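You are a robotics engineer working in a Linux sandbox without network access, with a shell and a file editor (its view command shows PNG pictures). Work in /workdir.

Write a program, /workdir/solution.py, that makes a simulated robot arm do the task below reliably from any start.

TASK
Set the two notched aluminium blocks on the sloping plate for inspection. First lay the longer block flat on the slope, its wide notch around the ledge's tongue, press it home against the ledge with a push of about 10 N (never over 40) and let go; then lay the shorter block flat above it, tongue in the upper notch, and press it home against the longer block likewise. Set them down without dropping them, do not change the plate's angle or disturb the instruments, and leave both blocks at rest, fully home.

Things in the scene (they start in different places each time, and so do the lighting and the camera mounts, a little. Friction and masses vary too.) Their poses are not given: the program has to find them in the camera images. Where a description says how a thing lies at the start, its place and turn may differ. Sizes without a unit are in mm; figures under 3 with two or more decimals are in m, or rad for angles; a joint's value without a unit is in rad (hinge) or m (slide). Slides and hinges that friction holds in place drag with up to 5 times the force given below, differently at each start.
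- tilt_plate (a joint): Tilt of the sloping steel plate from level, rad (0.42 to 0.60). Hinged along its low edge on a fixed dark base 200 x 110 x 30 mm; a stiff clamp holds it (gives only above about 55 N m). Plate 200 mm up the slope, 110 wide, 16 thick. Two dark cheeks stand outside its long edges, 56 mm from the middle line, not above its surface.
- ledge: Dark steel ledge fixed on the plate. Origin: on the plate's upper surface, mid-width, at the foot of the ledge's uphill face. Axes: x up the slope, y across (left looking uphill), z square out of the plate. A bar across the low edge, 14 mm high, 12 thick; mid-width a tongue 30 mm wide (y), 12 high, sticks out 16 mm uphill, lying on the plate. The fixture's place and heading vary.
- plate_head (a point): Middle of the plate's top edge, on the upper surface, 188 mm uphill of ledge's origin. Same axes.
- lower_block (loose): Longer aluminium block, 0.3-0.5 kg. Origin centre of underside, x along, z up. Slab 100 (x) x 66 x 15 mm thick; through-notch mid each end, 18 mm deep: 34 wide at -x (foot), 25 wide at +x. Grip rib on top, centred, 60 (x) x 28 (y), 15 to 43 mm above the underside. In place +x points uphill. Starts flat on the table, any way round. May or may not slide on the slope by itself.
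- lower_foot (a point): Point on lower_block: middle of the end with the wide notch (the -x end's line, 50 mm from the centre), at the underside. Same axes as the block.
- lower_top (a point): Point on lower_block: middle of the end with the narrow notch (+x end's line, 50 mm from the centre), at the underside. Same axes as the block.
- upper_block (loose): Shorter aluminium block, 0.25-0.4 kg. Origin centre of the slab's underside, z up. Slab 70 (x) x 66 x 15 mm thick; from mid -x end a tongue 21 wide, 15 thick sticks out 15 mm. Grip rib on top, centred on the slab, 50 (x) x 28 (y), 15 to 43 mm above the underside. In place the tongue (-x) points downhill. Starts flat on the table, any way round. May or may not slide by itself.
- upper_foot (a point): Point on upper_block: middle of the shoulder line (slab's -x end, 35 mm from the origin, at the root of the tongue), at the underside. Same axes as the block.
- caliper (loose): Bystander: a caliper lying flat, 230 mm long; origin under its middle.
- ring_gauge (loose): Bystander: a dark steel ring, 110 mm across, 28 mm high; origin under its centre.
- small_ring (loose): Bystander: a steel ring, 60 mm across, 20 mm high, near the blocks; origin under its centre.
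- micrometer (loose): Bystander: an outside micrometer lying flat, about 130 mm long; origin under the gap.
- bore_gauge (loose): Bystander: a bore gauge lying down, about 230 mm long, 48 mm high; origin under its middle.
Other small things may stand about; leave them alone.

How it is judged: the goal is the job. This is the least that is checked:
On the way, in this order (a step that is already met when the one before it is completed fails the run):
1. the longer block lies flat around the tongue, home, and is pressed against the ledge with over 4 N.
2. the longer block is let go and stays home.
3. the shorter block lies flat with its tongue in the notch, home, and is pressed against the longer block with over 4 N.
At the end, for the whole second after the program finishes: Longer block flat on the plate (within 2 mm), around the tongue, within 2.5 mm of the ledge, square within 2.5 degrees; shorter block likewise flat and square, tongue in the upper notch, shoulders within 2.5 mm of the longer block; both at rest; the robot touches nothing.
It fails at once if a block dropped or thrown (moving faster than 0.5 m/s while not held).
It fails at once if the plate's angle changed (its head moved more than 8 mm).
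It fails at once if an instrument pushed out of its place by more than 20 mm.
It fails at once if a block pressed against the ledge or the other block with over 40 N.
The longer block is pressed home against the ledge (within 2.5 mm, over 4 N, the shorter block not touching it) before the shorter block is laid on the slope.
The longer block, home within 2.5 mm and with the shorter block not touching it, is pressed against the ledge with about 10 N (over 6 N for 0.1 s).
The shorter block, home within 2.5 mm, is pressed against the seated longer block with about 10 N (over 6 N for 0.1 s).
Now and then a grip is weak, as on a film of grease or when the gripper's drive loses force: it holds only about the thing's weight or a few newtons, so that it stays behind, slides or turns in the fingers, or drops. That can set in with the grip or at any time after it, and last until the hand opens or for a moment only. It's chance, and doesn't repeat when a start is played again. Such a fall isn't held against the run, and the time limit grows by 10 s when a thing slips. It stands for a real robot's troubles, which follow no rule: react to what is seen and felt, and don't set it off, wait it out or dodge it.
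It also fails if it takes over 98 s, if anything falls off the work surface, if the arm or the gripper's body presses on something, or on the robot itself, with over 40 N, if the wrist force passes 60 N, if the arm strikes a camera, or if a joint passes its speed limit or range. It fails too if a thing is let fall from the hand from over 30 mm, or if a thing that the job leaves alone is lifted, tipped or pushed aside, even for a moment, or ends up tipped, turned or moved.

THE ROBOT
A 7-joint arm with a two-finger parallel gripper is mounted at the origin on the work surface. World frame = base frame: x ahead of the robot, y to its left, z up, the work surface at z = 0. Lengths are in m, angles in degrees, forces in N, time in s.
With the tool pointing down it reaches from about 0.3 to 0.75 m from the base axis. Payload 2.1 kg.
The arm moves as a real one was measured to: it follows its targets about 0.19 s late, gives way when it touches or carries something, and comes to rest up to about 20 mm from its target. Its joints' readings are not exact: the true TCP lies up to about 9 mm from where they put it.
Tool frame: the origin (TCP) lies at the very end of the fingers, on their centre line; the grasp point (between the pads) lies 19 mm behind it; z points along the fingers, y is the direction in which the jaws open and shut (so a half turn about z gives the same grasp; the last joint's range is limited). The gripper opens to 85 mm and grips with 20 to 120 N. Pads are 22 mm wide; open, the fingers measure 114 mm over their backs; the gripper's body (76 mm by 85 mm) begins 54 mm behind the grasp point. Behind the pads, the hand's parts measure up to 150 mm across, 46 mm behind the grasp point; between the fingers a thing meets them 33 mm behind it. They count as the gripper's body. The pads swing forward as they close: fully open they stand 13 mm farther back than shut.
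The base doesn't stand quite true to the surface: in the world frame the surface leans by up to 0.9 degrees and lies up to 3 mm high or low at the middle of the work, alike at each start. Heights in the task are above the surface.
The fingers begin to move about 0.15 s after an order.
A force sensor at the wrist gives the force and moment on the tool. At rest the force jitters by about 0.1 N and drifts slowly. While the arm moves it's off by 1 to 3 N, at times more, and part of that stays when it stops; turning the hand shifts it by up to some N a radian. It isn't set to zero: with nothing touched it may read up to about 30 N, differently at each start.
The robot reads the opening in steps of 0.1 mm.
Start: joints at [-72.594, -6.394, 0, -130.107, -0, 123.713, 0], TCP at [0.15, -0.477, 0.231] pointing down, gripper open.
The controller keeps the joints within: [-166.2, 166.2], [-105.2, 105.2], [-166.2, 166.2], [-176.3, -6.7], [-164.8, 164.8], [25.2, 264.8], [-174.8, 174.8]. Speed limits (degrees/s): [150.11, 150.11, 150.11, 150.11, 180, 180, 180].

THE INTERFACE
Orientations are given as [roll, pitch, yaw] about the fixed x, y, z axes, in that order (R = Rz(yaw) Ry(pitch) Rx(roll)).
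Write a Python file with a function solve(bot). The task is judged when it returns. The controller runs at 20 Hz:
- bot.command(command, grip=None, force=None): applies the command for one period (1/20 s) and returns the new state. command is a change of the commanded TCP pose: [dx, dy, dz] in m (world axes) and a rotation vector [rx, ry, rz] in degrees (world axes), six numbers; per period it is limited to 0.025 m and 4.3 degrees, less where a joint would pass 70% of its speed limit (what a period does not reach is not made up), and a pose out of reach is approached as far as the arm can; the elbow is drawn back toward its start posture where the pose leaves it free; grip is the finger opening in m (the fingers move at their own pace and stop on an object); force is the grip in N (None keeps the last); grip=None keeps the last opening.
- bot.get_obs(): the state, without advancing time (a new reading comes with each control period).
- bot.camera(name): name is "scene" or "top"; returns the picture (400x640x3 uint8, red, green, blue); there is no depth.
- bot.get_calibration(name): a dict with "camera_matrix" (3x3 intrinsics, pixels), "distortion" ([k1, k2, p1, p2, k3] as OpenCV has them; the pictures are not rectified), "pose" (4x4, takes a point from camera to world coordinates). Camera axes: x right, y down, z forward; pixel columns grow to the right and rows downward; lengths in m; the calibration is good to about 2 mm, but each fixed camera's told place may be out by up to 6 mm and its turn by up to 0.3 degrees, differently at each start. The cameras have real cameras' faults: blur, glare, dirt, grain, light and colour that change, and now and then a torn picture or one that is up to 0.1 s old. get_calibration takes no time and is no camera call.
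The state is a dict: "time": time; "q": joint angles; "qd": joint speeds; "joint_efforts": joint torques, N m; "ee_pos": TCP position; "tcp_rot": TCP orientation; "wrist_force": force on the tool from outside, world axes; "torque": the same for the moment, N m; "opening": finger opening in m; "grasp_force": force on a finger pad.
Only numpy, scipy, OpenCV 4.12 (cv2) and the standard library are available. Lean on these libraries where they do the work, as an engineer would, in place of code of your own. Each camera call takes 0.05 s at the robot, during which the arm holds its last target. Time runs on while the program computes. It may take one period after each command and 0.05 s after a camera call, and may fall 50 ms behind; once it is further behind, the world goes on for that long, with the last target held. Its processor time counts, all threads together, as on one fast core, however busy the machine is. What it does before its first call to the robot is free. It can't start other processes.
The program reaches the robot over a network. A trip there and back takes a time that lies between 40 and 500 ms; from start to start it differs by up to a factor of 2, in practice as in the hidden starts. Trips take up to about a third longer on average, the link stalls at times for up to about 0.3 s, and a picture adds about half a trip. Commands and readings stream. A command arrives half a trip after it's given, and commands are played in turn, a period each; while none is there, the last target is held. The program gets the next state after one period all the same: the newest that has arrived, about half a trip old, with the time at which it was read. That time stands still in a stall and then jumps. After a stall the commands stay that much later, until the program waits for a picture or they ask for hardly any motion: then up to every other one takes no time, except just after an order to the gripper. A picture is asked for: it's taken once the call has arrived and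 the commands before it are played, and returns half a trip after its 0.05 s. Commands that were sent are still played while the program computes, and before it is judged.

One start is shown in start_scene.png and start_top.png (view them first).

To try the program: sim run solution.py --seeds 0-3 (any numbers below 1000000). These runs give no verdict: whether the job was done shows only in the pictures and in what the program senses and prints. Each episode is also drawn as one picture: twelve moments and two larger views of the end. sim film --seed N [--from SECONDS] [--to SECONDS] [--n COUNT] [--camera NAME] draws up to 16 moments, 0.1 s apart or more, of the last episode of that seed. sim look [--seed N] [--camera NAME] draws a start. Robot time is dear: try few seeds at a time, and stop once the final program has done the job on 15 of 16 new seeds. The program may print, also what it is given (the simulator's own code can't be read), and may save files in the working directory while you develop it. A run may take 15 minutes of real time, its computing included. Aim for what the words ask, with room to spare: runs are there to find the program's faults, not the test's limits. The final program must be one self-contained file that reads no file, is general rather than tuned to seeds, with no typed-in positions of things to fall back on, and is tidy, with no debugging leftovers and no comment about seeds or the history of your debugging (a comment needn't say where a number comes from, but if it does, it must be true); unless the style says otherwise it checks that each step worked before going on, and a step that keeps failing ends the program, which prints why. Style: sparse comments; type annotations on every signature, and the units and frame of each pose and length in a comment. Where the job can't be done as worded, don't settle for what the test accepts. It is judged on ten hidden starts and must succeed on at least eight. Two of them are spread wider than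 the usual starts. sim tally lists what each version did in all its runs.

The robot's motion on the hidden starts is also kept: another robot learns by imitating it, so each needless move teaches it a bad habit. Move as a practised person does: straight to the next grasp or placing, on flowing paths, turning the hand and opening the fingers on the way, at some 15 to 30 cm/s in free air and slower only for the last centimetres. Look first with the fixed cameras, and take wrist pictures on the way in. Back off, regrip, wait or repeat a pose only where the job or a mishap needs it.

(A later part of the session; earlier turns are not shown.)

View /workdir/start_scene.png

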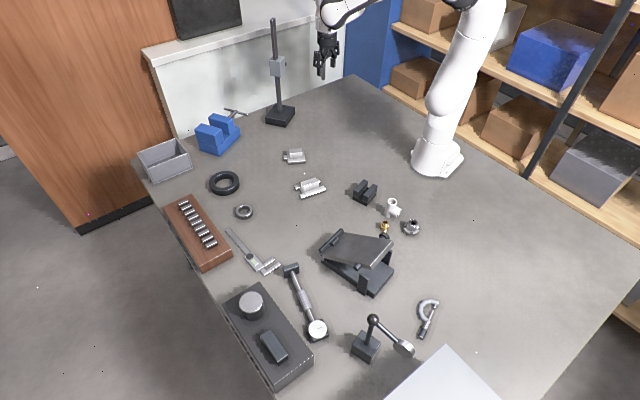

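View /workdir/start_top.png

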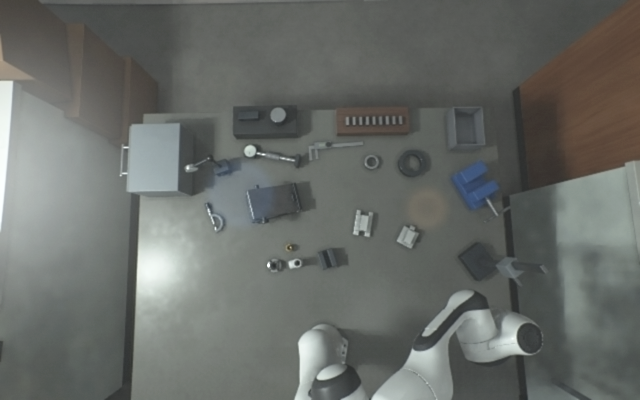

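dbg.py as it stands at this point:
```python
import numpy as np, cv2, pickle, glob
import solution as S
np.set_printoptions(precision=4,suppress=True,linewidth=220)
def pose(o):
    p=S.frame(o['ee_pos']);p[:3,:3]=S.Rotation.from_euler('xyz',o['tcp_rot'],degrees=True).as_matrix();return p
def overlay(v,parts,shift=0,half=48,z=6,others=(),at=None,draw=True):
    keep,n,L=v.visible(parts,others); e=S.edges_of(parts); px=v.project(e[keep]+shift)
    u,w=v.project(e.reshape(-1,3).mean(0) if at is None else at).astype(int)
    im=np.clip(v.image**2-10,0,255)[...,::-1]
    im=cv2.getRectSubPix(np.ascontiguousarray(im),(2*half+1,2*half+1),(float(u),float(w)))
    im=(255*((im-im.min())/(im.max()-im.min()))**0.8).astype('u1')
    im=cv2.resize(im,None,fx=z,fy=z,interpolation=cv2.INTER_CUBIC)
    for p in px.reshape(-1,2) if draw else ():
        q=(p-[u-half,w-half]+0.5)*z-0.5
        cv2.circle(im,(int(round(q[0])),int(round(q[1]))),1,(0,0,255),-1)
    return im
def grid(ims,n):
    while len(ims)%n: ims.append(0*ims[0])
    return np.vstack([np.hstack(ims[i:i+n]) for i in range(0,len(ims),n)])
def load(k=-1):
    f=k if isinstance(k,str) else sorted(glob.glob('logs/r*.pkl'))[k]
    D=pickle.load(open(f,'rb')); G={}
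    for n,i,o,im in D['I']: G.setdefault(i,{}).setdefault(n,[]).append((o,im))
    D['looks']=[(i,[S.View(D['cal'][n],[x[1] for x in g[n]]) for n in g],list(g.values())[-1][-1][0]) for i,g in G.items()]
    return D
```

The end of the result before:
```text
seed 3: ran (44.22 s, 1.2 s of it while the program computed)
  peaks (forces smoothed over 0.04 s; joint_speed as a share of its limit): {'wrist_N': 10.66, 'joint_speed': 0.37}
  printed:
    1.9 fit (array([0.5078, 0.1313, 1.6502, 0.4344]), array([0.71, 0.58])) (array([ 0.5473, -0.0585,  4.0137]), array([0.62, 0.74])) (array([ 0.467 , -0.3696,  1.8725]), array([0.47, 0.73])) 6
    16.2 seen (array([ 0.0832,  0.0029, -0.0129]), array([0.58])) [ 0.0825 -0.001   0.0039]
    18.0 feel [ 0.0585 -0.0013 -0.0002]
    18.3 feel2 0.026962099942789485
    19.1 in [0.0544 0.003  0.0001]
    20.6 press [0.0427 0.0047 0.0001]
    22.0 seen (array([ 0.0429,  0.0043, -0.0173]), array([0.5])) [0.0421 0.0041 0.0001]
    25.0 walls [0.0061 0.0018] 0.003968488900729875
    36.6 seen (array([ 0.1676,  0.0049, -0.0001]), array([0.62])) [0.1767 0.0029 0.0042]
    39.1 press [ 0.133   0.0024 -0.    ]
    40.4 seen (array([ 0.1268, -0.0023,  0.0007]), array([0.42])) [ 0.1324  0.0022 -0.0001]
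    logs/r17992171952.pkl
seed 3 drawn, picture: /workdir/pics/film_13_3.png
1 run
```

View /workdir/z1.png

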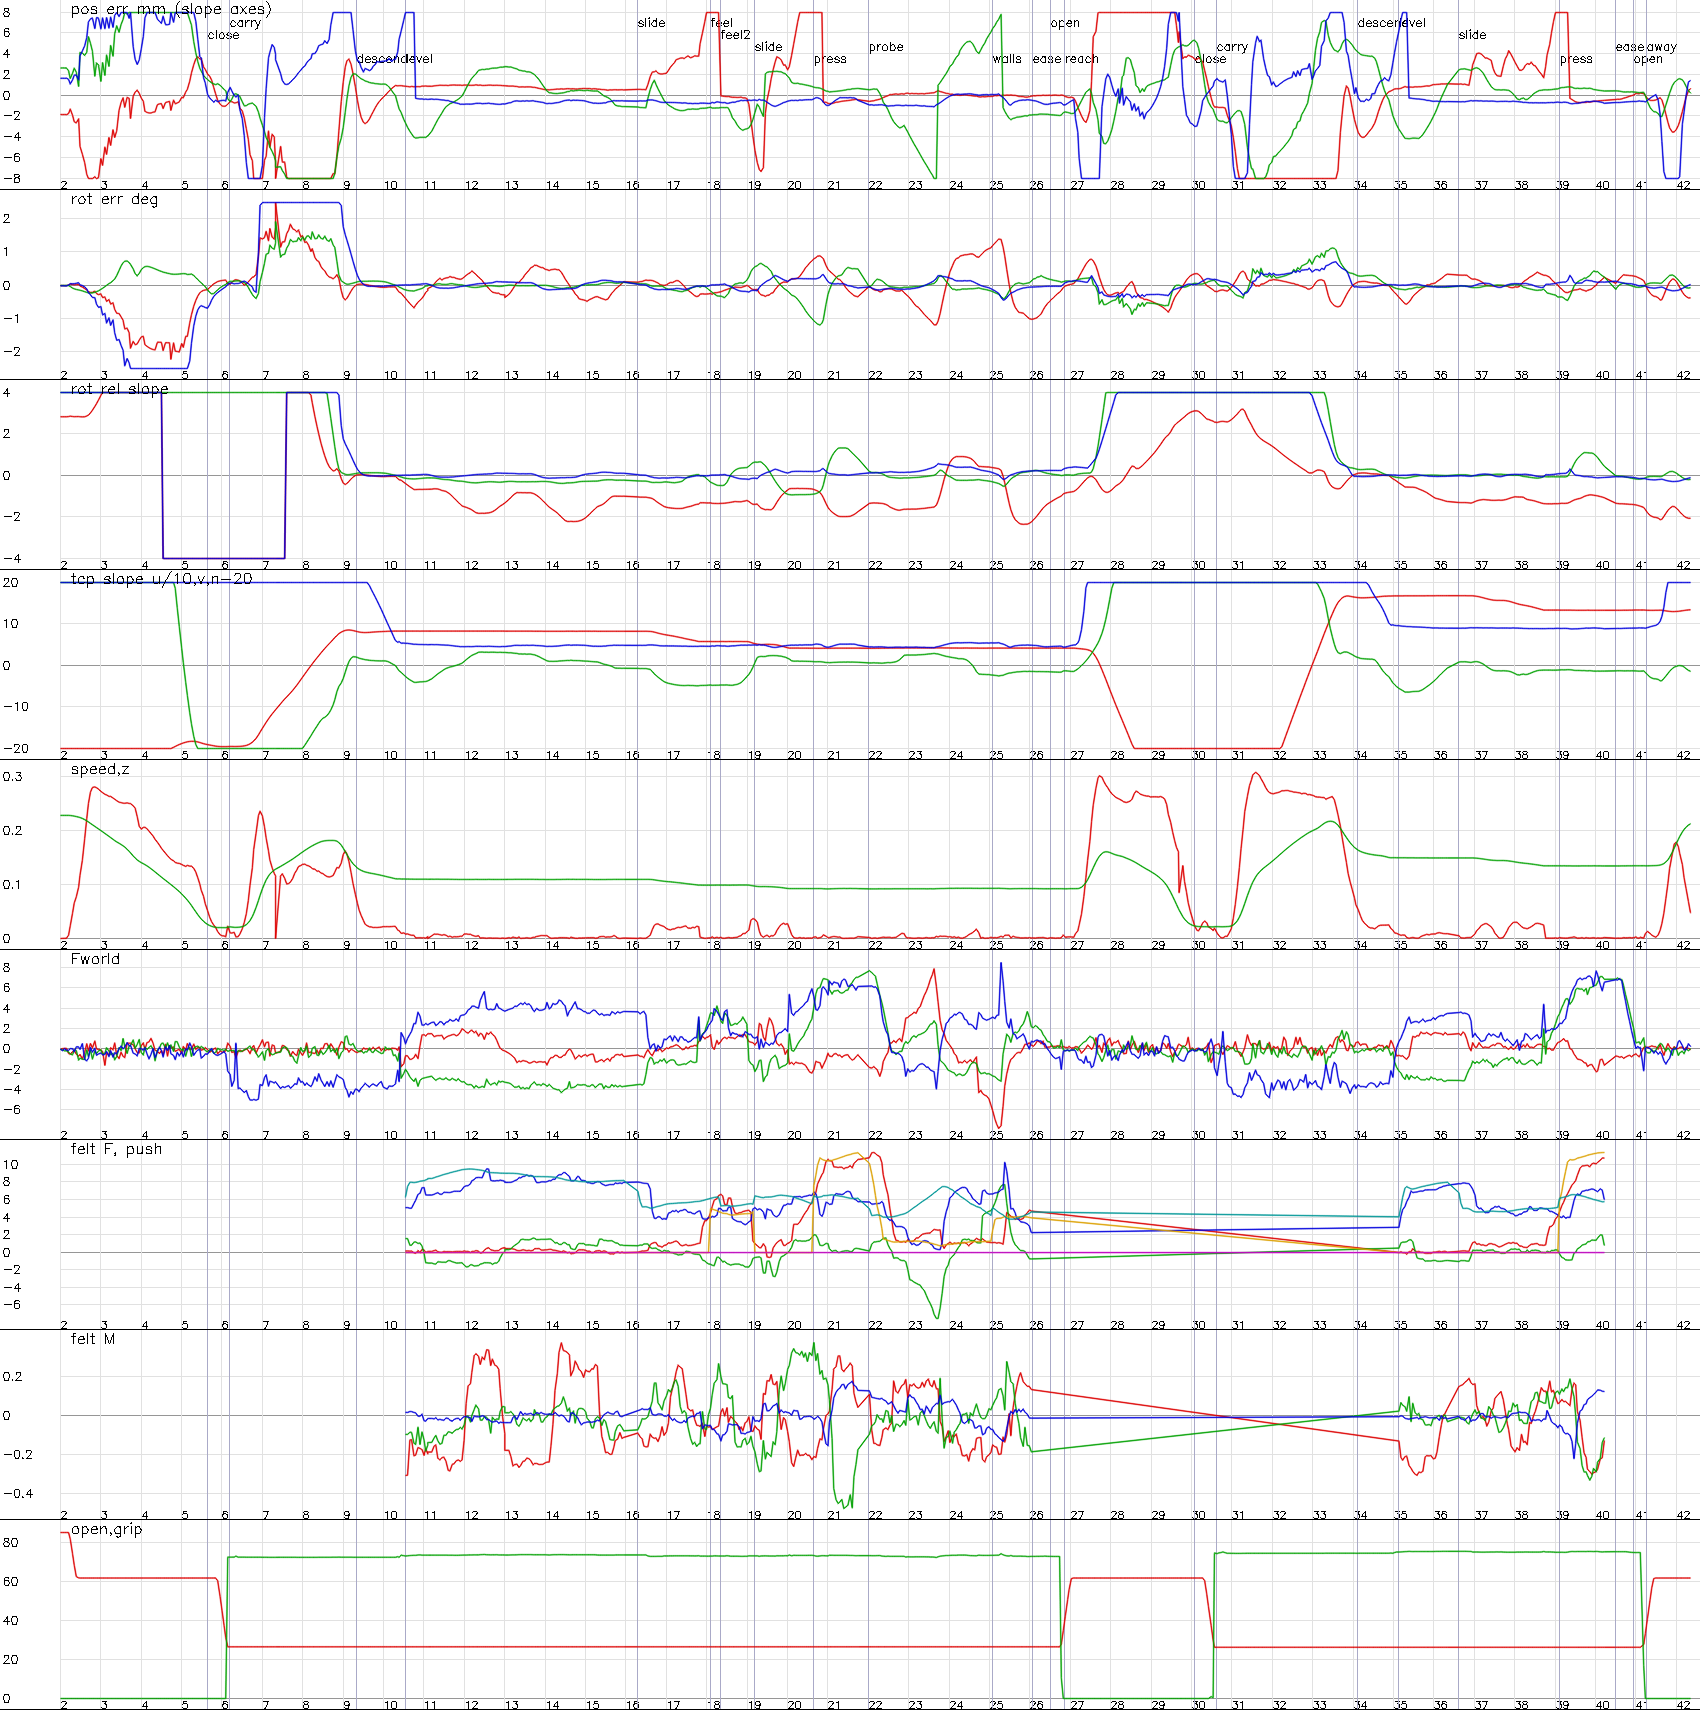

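```bash
cd /workdir; cat > s3.py <<'E'
from dbg import *
D=load(); fx=S.Fit(*D['N'][0][2][0]); parts=S.fixture_parts(fx.params); sl=parts[0][1]
at=S.apply(sl,np.array([.08,0,.0]))
bl=[(B.solid,sl@S.frame((B.home,0,0))) for B in (S.LONGER,S.SHORTER)]
v0=D['looks'][0][1][0]; v1=D['looks'][-1][1][0]
print((v0.eye-at)@sl[:3,:3])
cv2.imwrite('z1.png',grid([overlay(v0,parts,fx.shifts[0],half=42,z=11,at=at,draw=d) for d in(0,1)]+[overlay(v1,parts+bl,fx.shifts[0],half=42,z=11,at=at,draw=d) for d in(0,1)],2))
L=D['L'];P=np.array([l['ee_pos'] for l in L]);G=np.array([l['goal'][:3,3] for l in L]);i=np.arange(len(L))
for d in np.arange(4,9,.5): print(d+1,np.abs(P-np.array([np.interp(i-d,i,G[:,k]) for k in range(3)]).T).mean())
print([round(x[2]['time'],3) for x in D['I']])
E
python3 s3.py; cp z1.png z2.png; python3 a5.py 8 13
```

View /workdir/z2.png

View /workdir/z1.png

```text
[ 0.6987 -0.5307  0.6554]
5.0 0.004477296789609291
5.5 0.003768182894201186
6.0 0.0030799382971618814
6.5 0.002428022917439818
7.0 0.0020506971185981185
7.5 0.0021923144946067504
8.0 0.002580913447872748
8.5 0.0031774732934784027
9.0 0.0038333597370794324
9.5 0.00450417002160926
[0.15, 0.375, 0.592, 0.8, 16.233, 21.967, 36.558, 40.433, 42.575, 42.783]
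4.0
```

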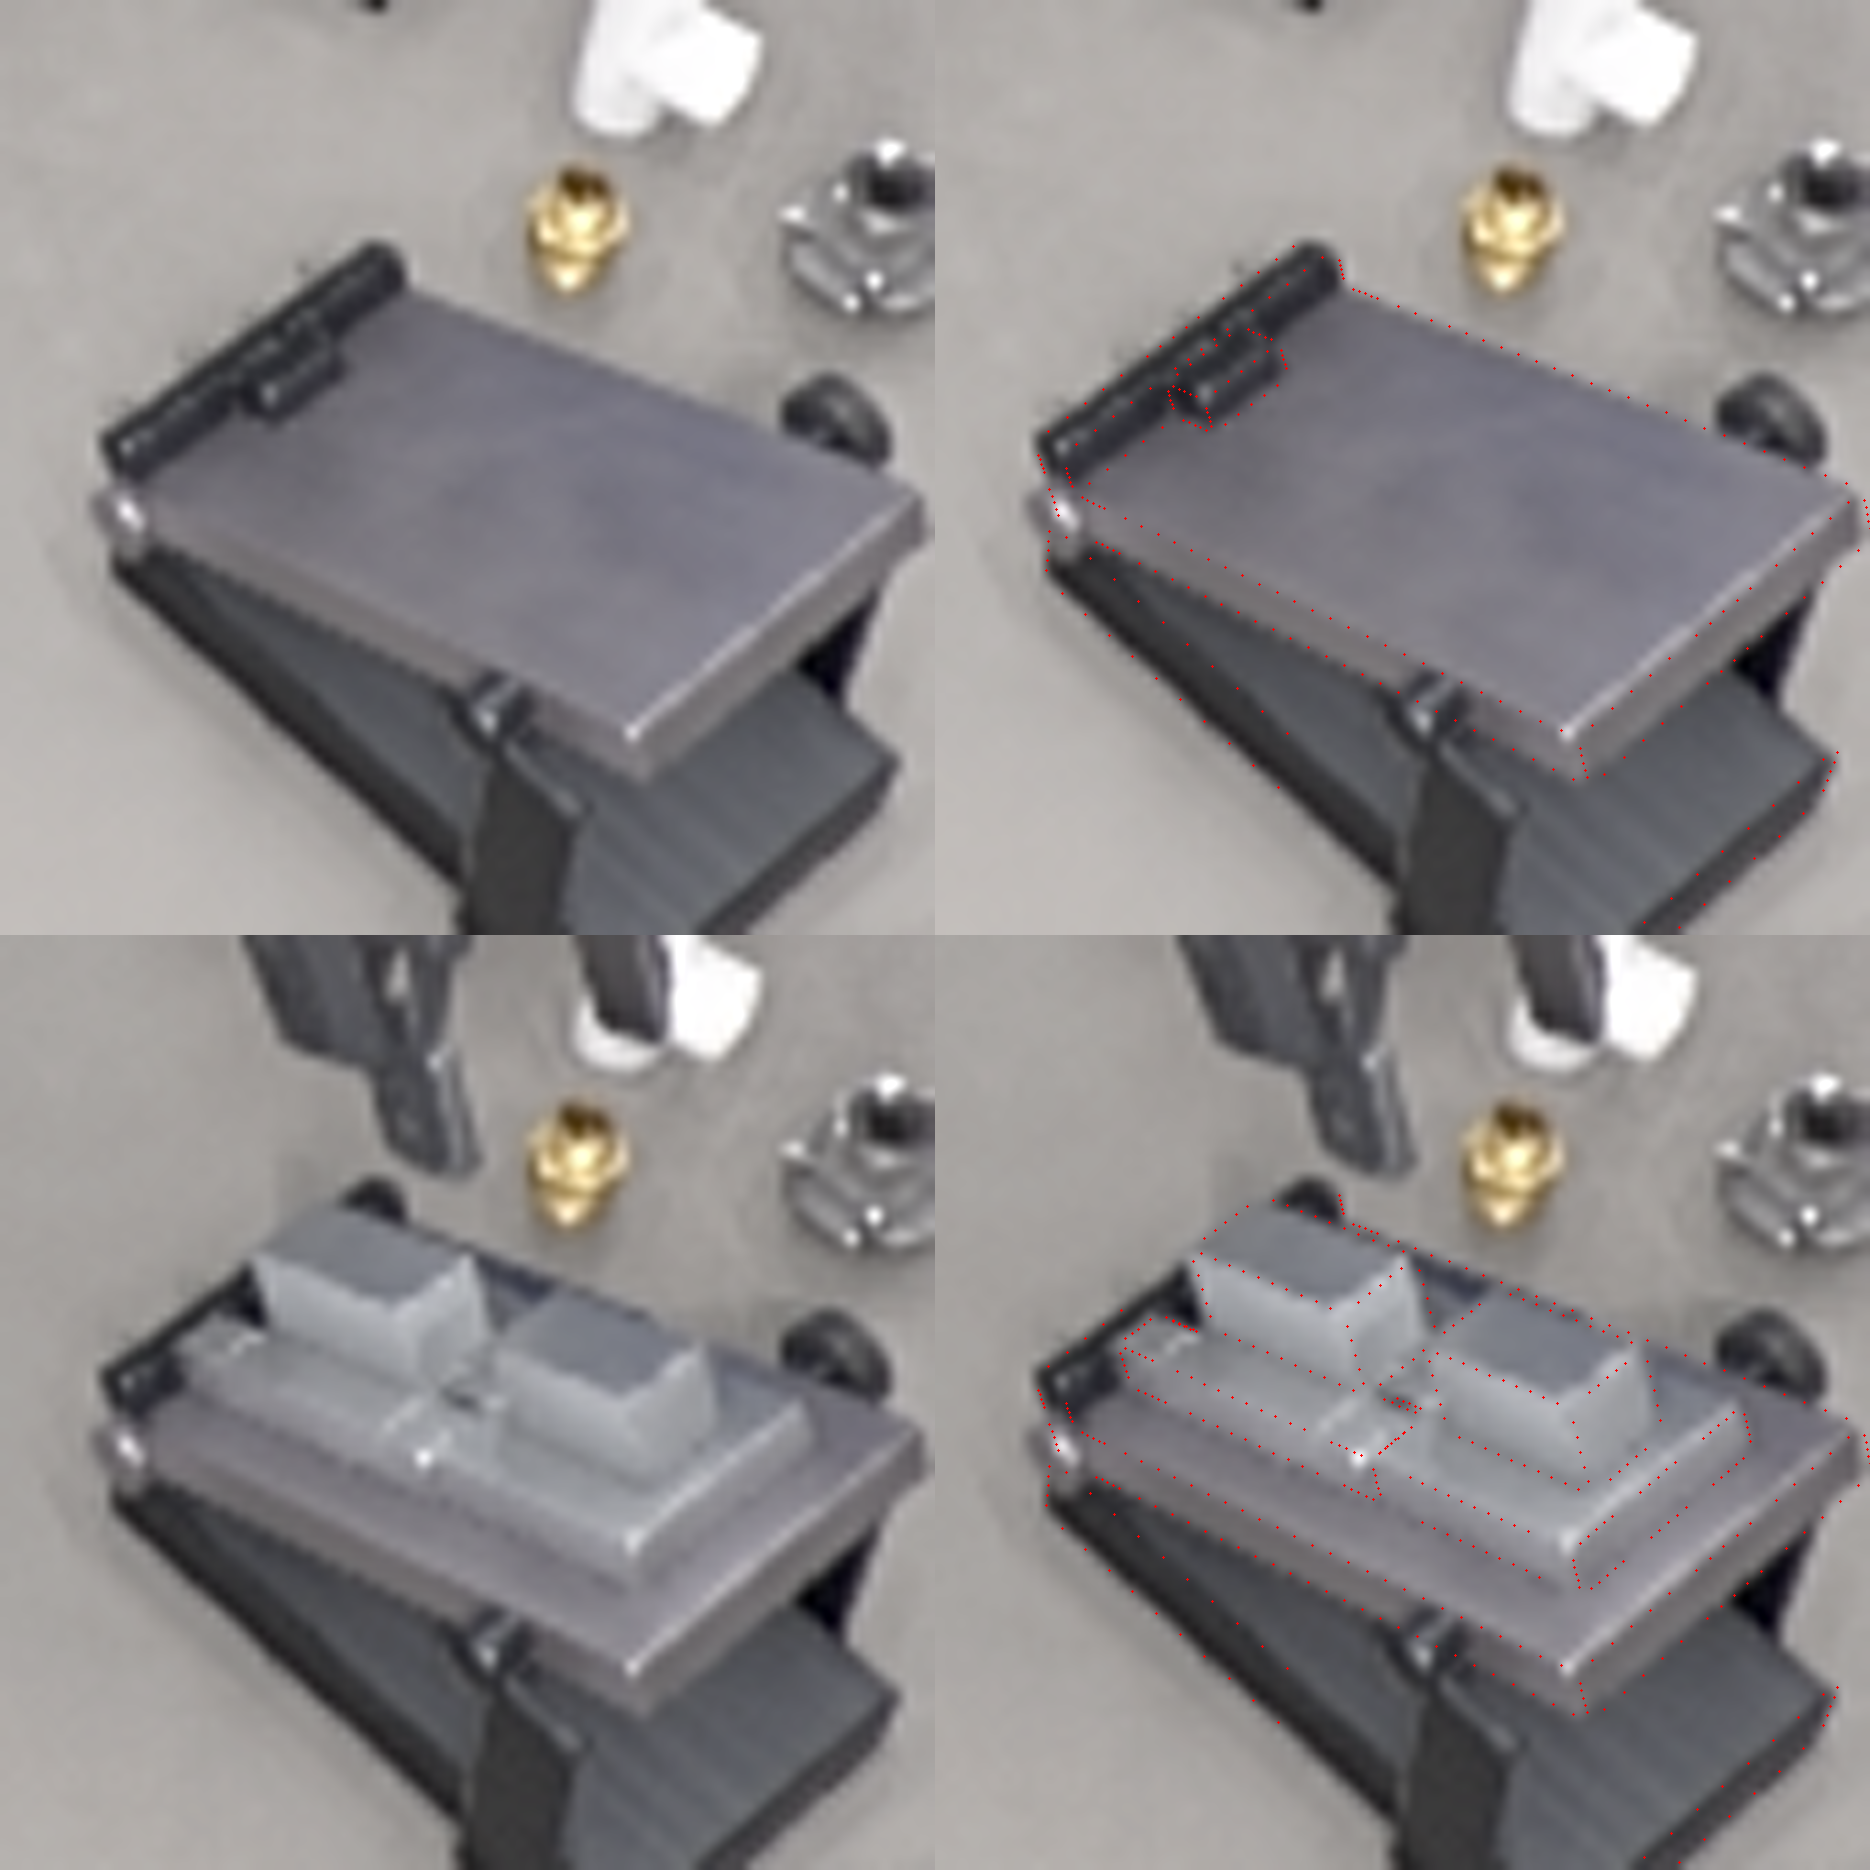

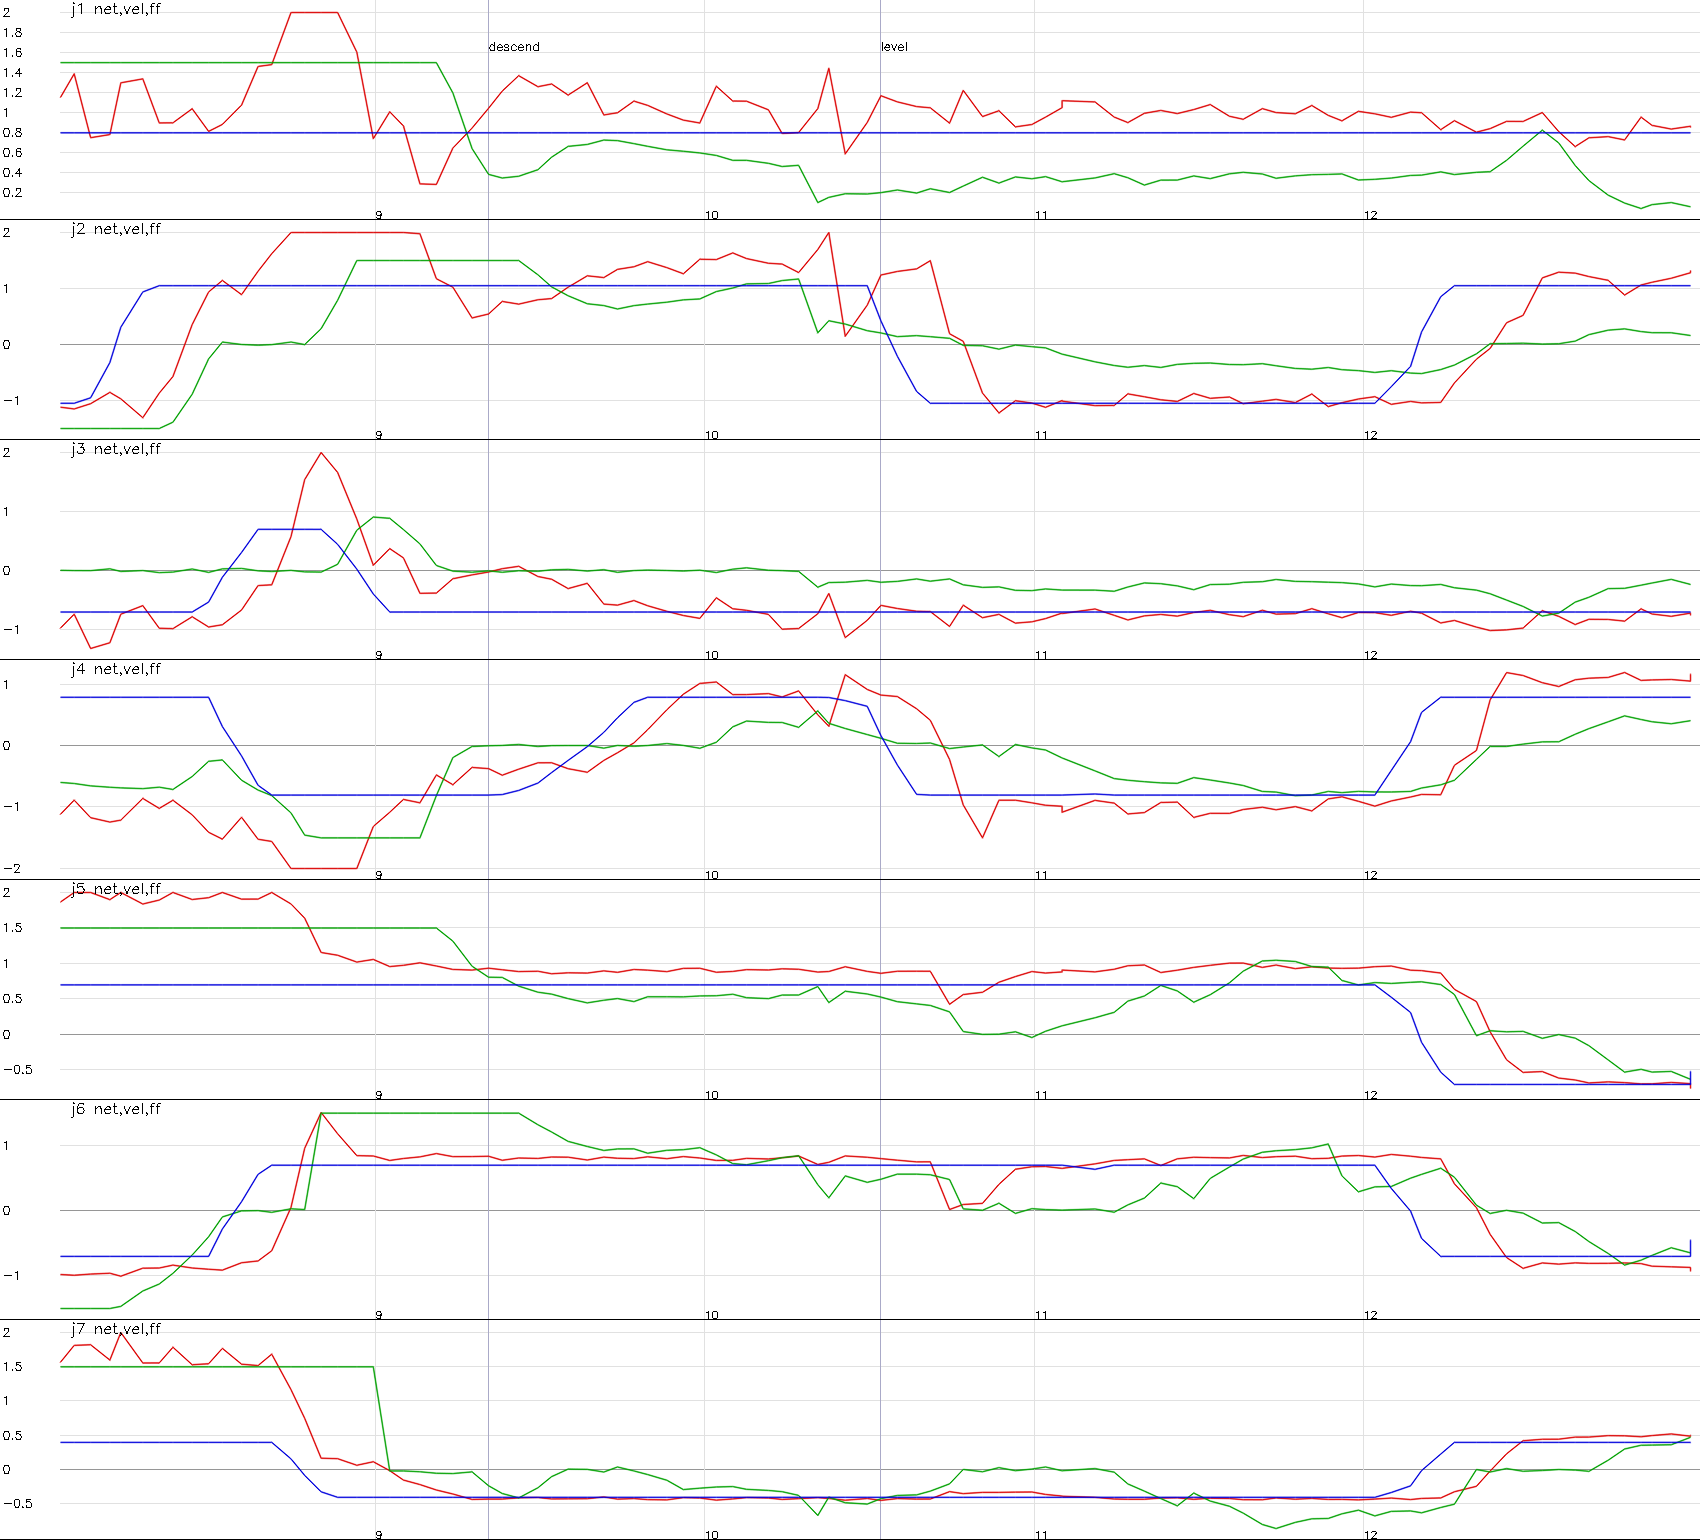

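```bash
cd /workdir; cat > s4.py <<'E'
from dbg import *
D=load(); fx=S.Fit(*D['N'][0][2][0]); parts=S.fixture_parts(fx.params); sl=parts[0][1]
seen=[n for n in D['N'] if n[1]=='seen']; ims=[]
tr=[(.0905,-.0011,0),(.05,0.0001,0)]
for k in (0,1):
    i,V,o=D['looks'][1+k]
    for p,d in ((tr[k],0),(seen[k][2][0][0],1),(tr[k],1)):
        ims.append(overlay(V[0],[(S.LONGER.solid,sl@S.on_table(p))],fx.shifts[0],half=26,z=11,others=[(S.HAND,pose(o))],at=S.apply(sl,np.array([tr[k][0],0,.02])),draw=d))
cv2.imwrite('z1.png',grid(ims,3))
E
python3 s4.py
```

View /workdir/z1.png

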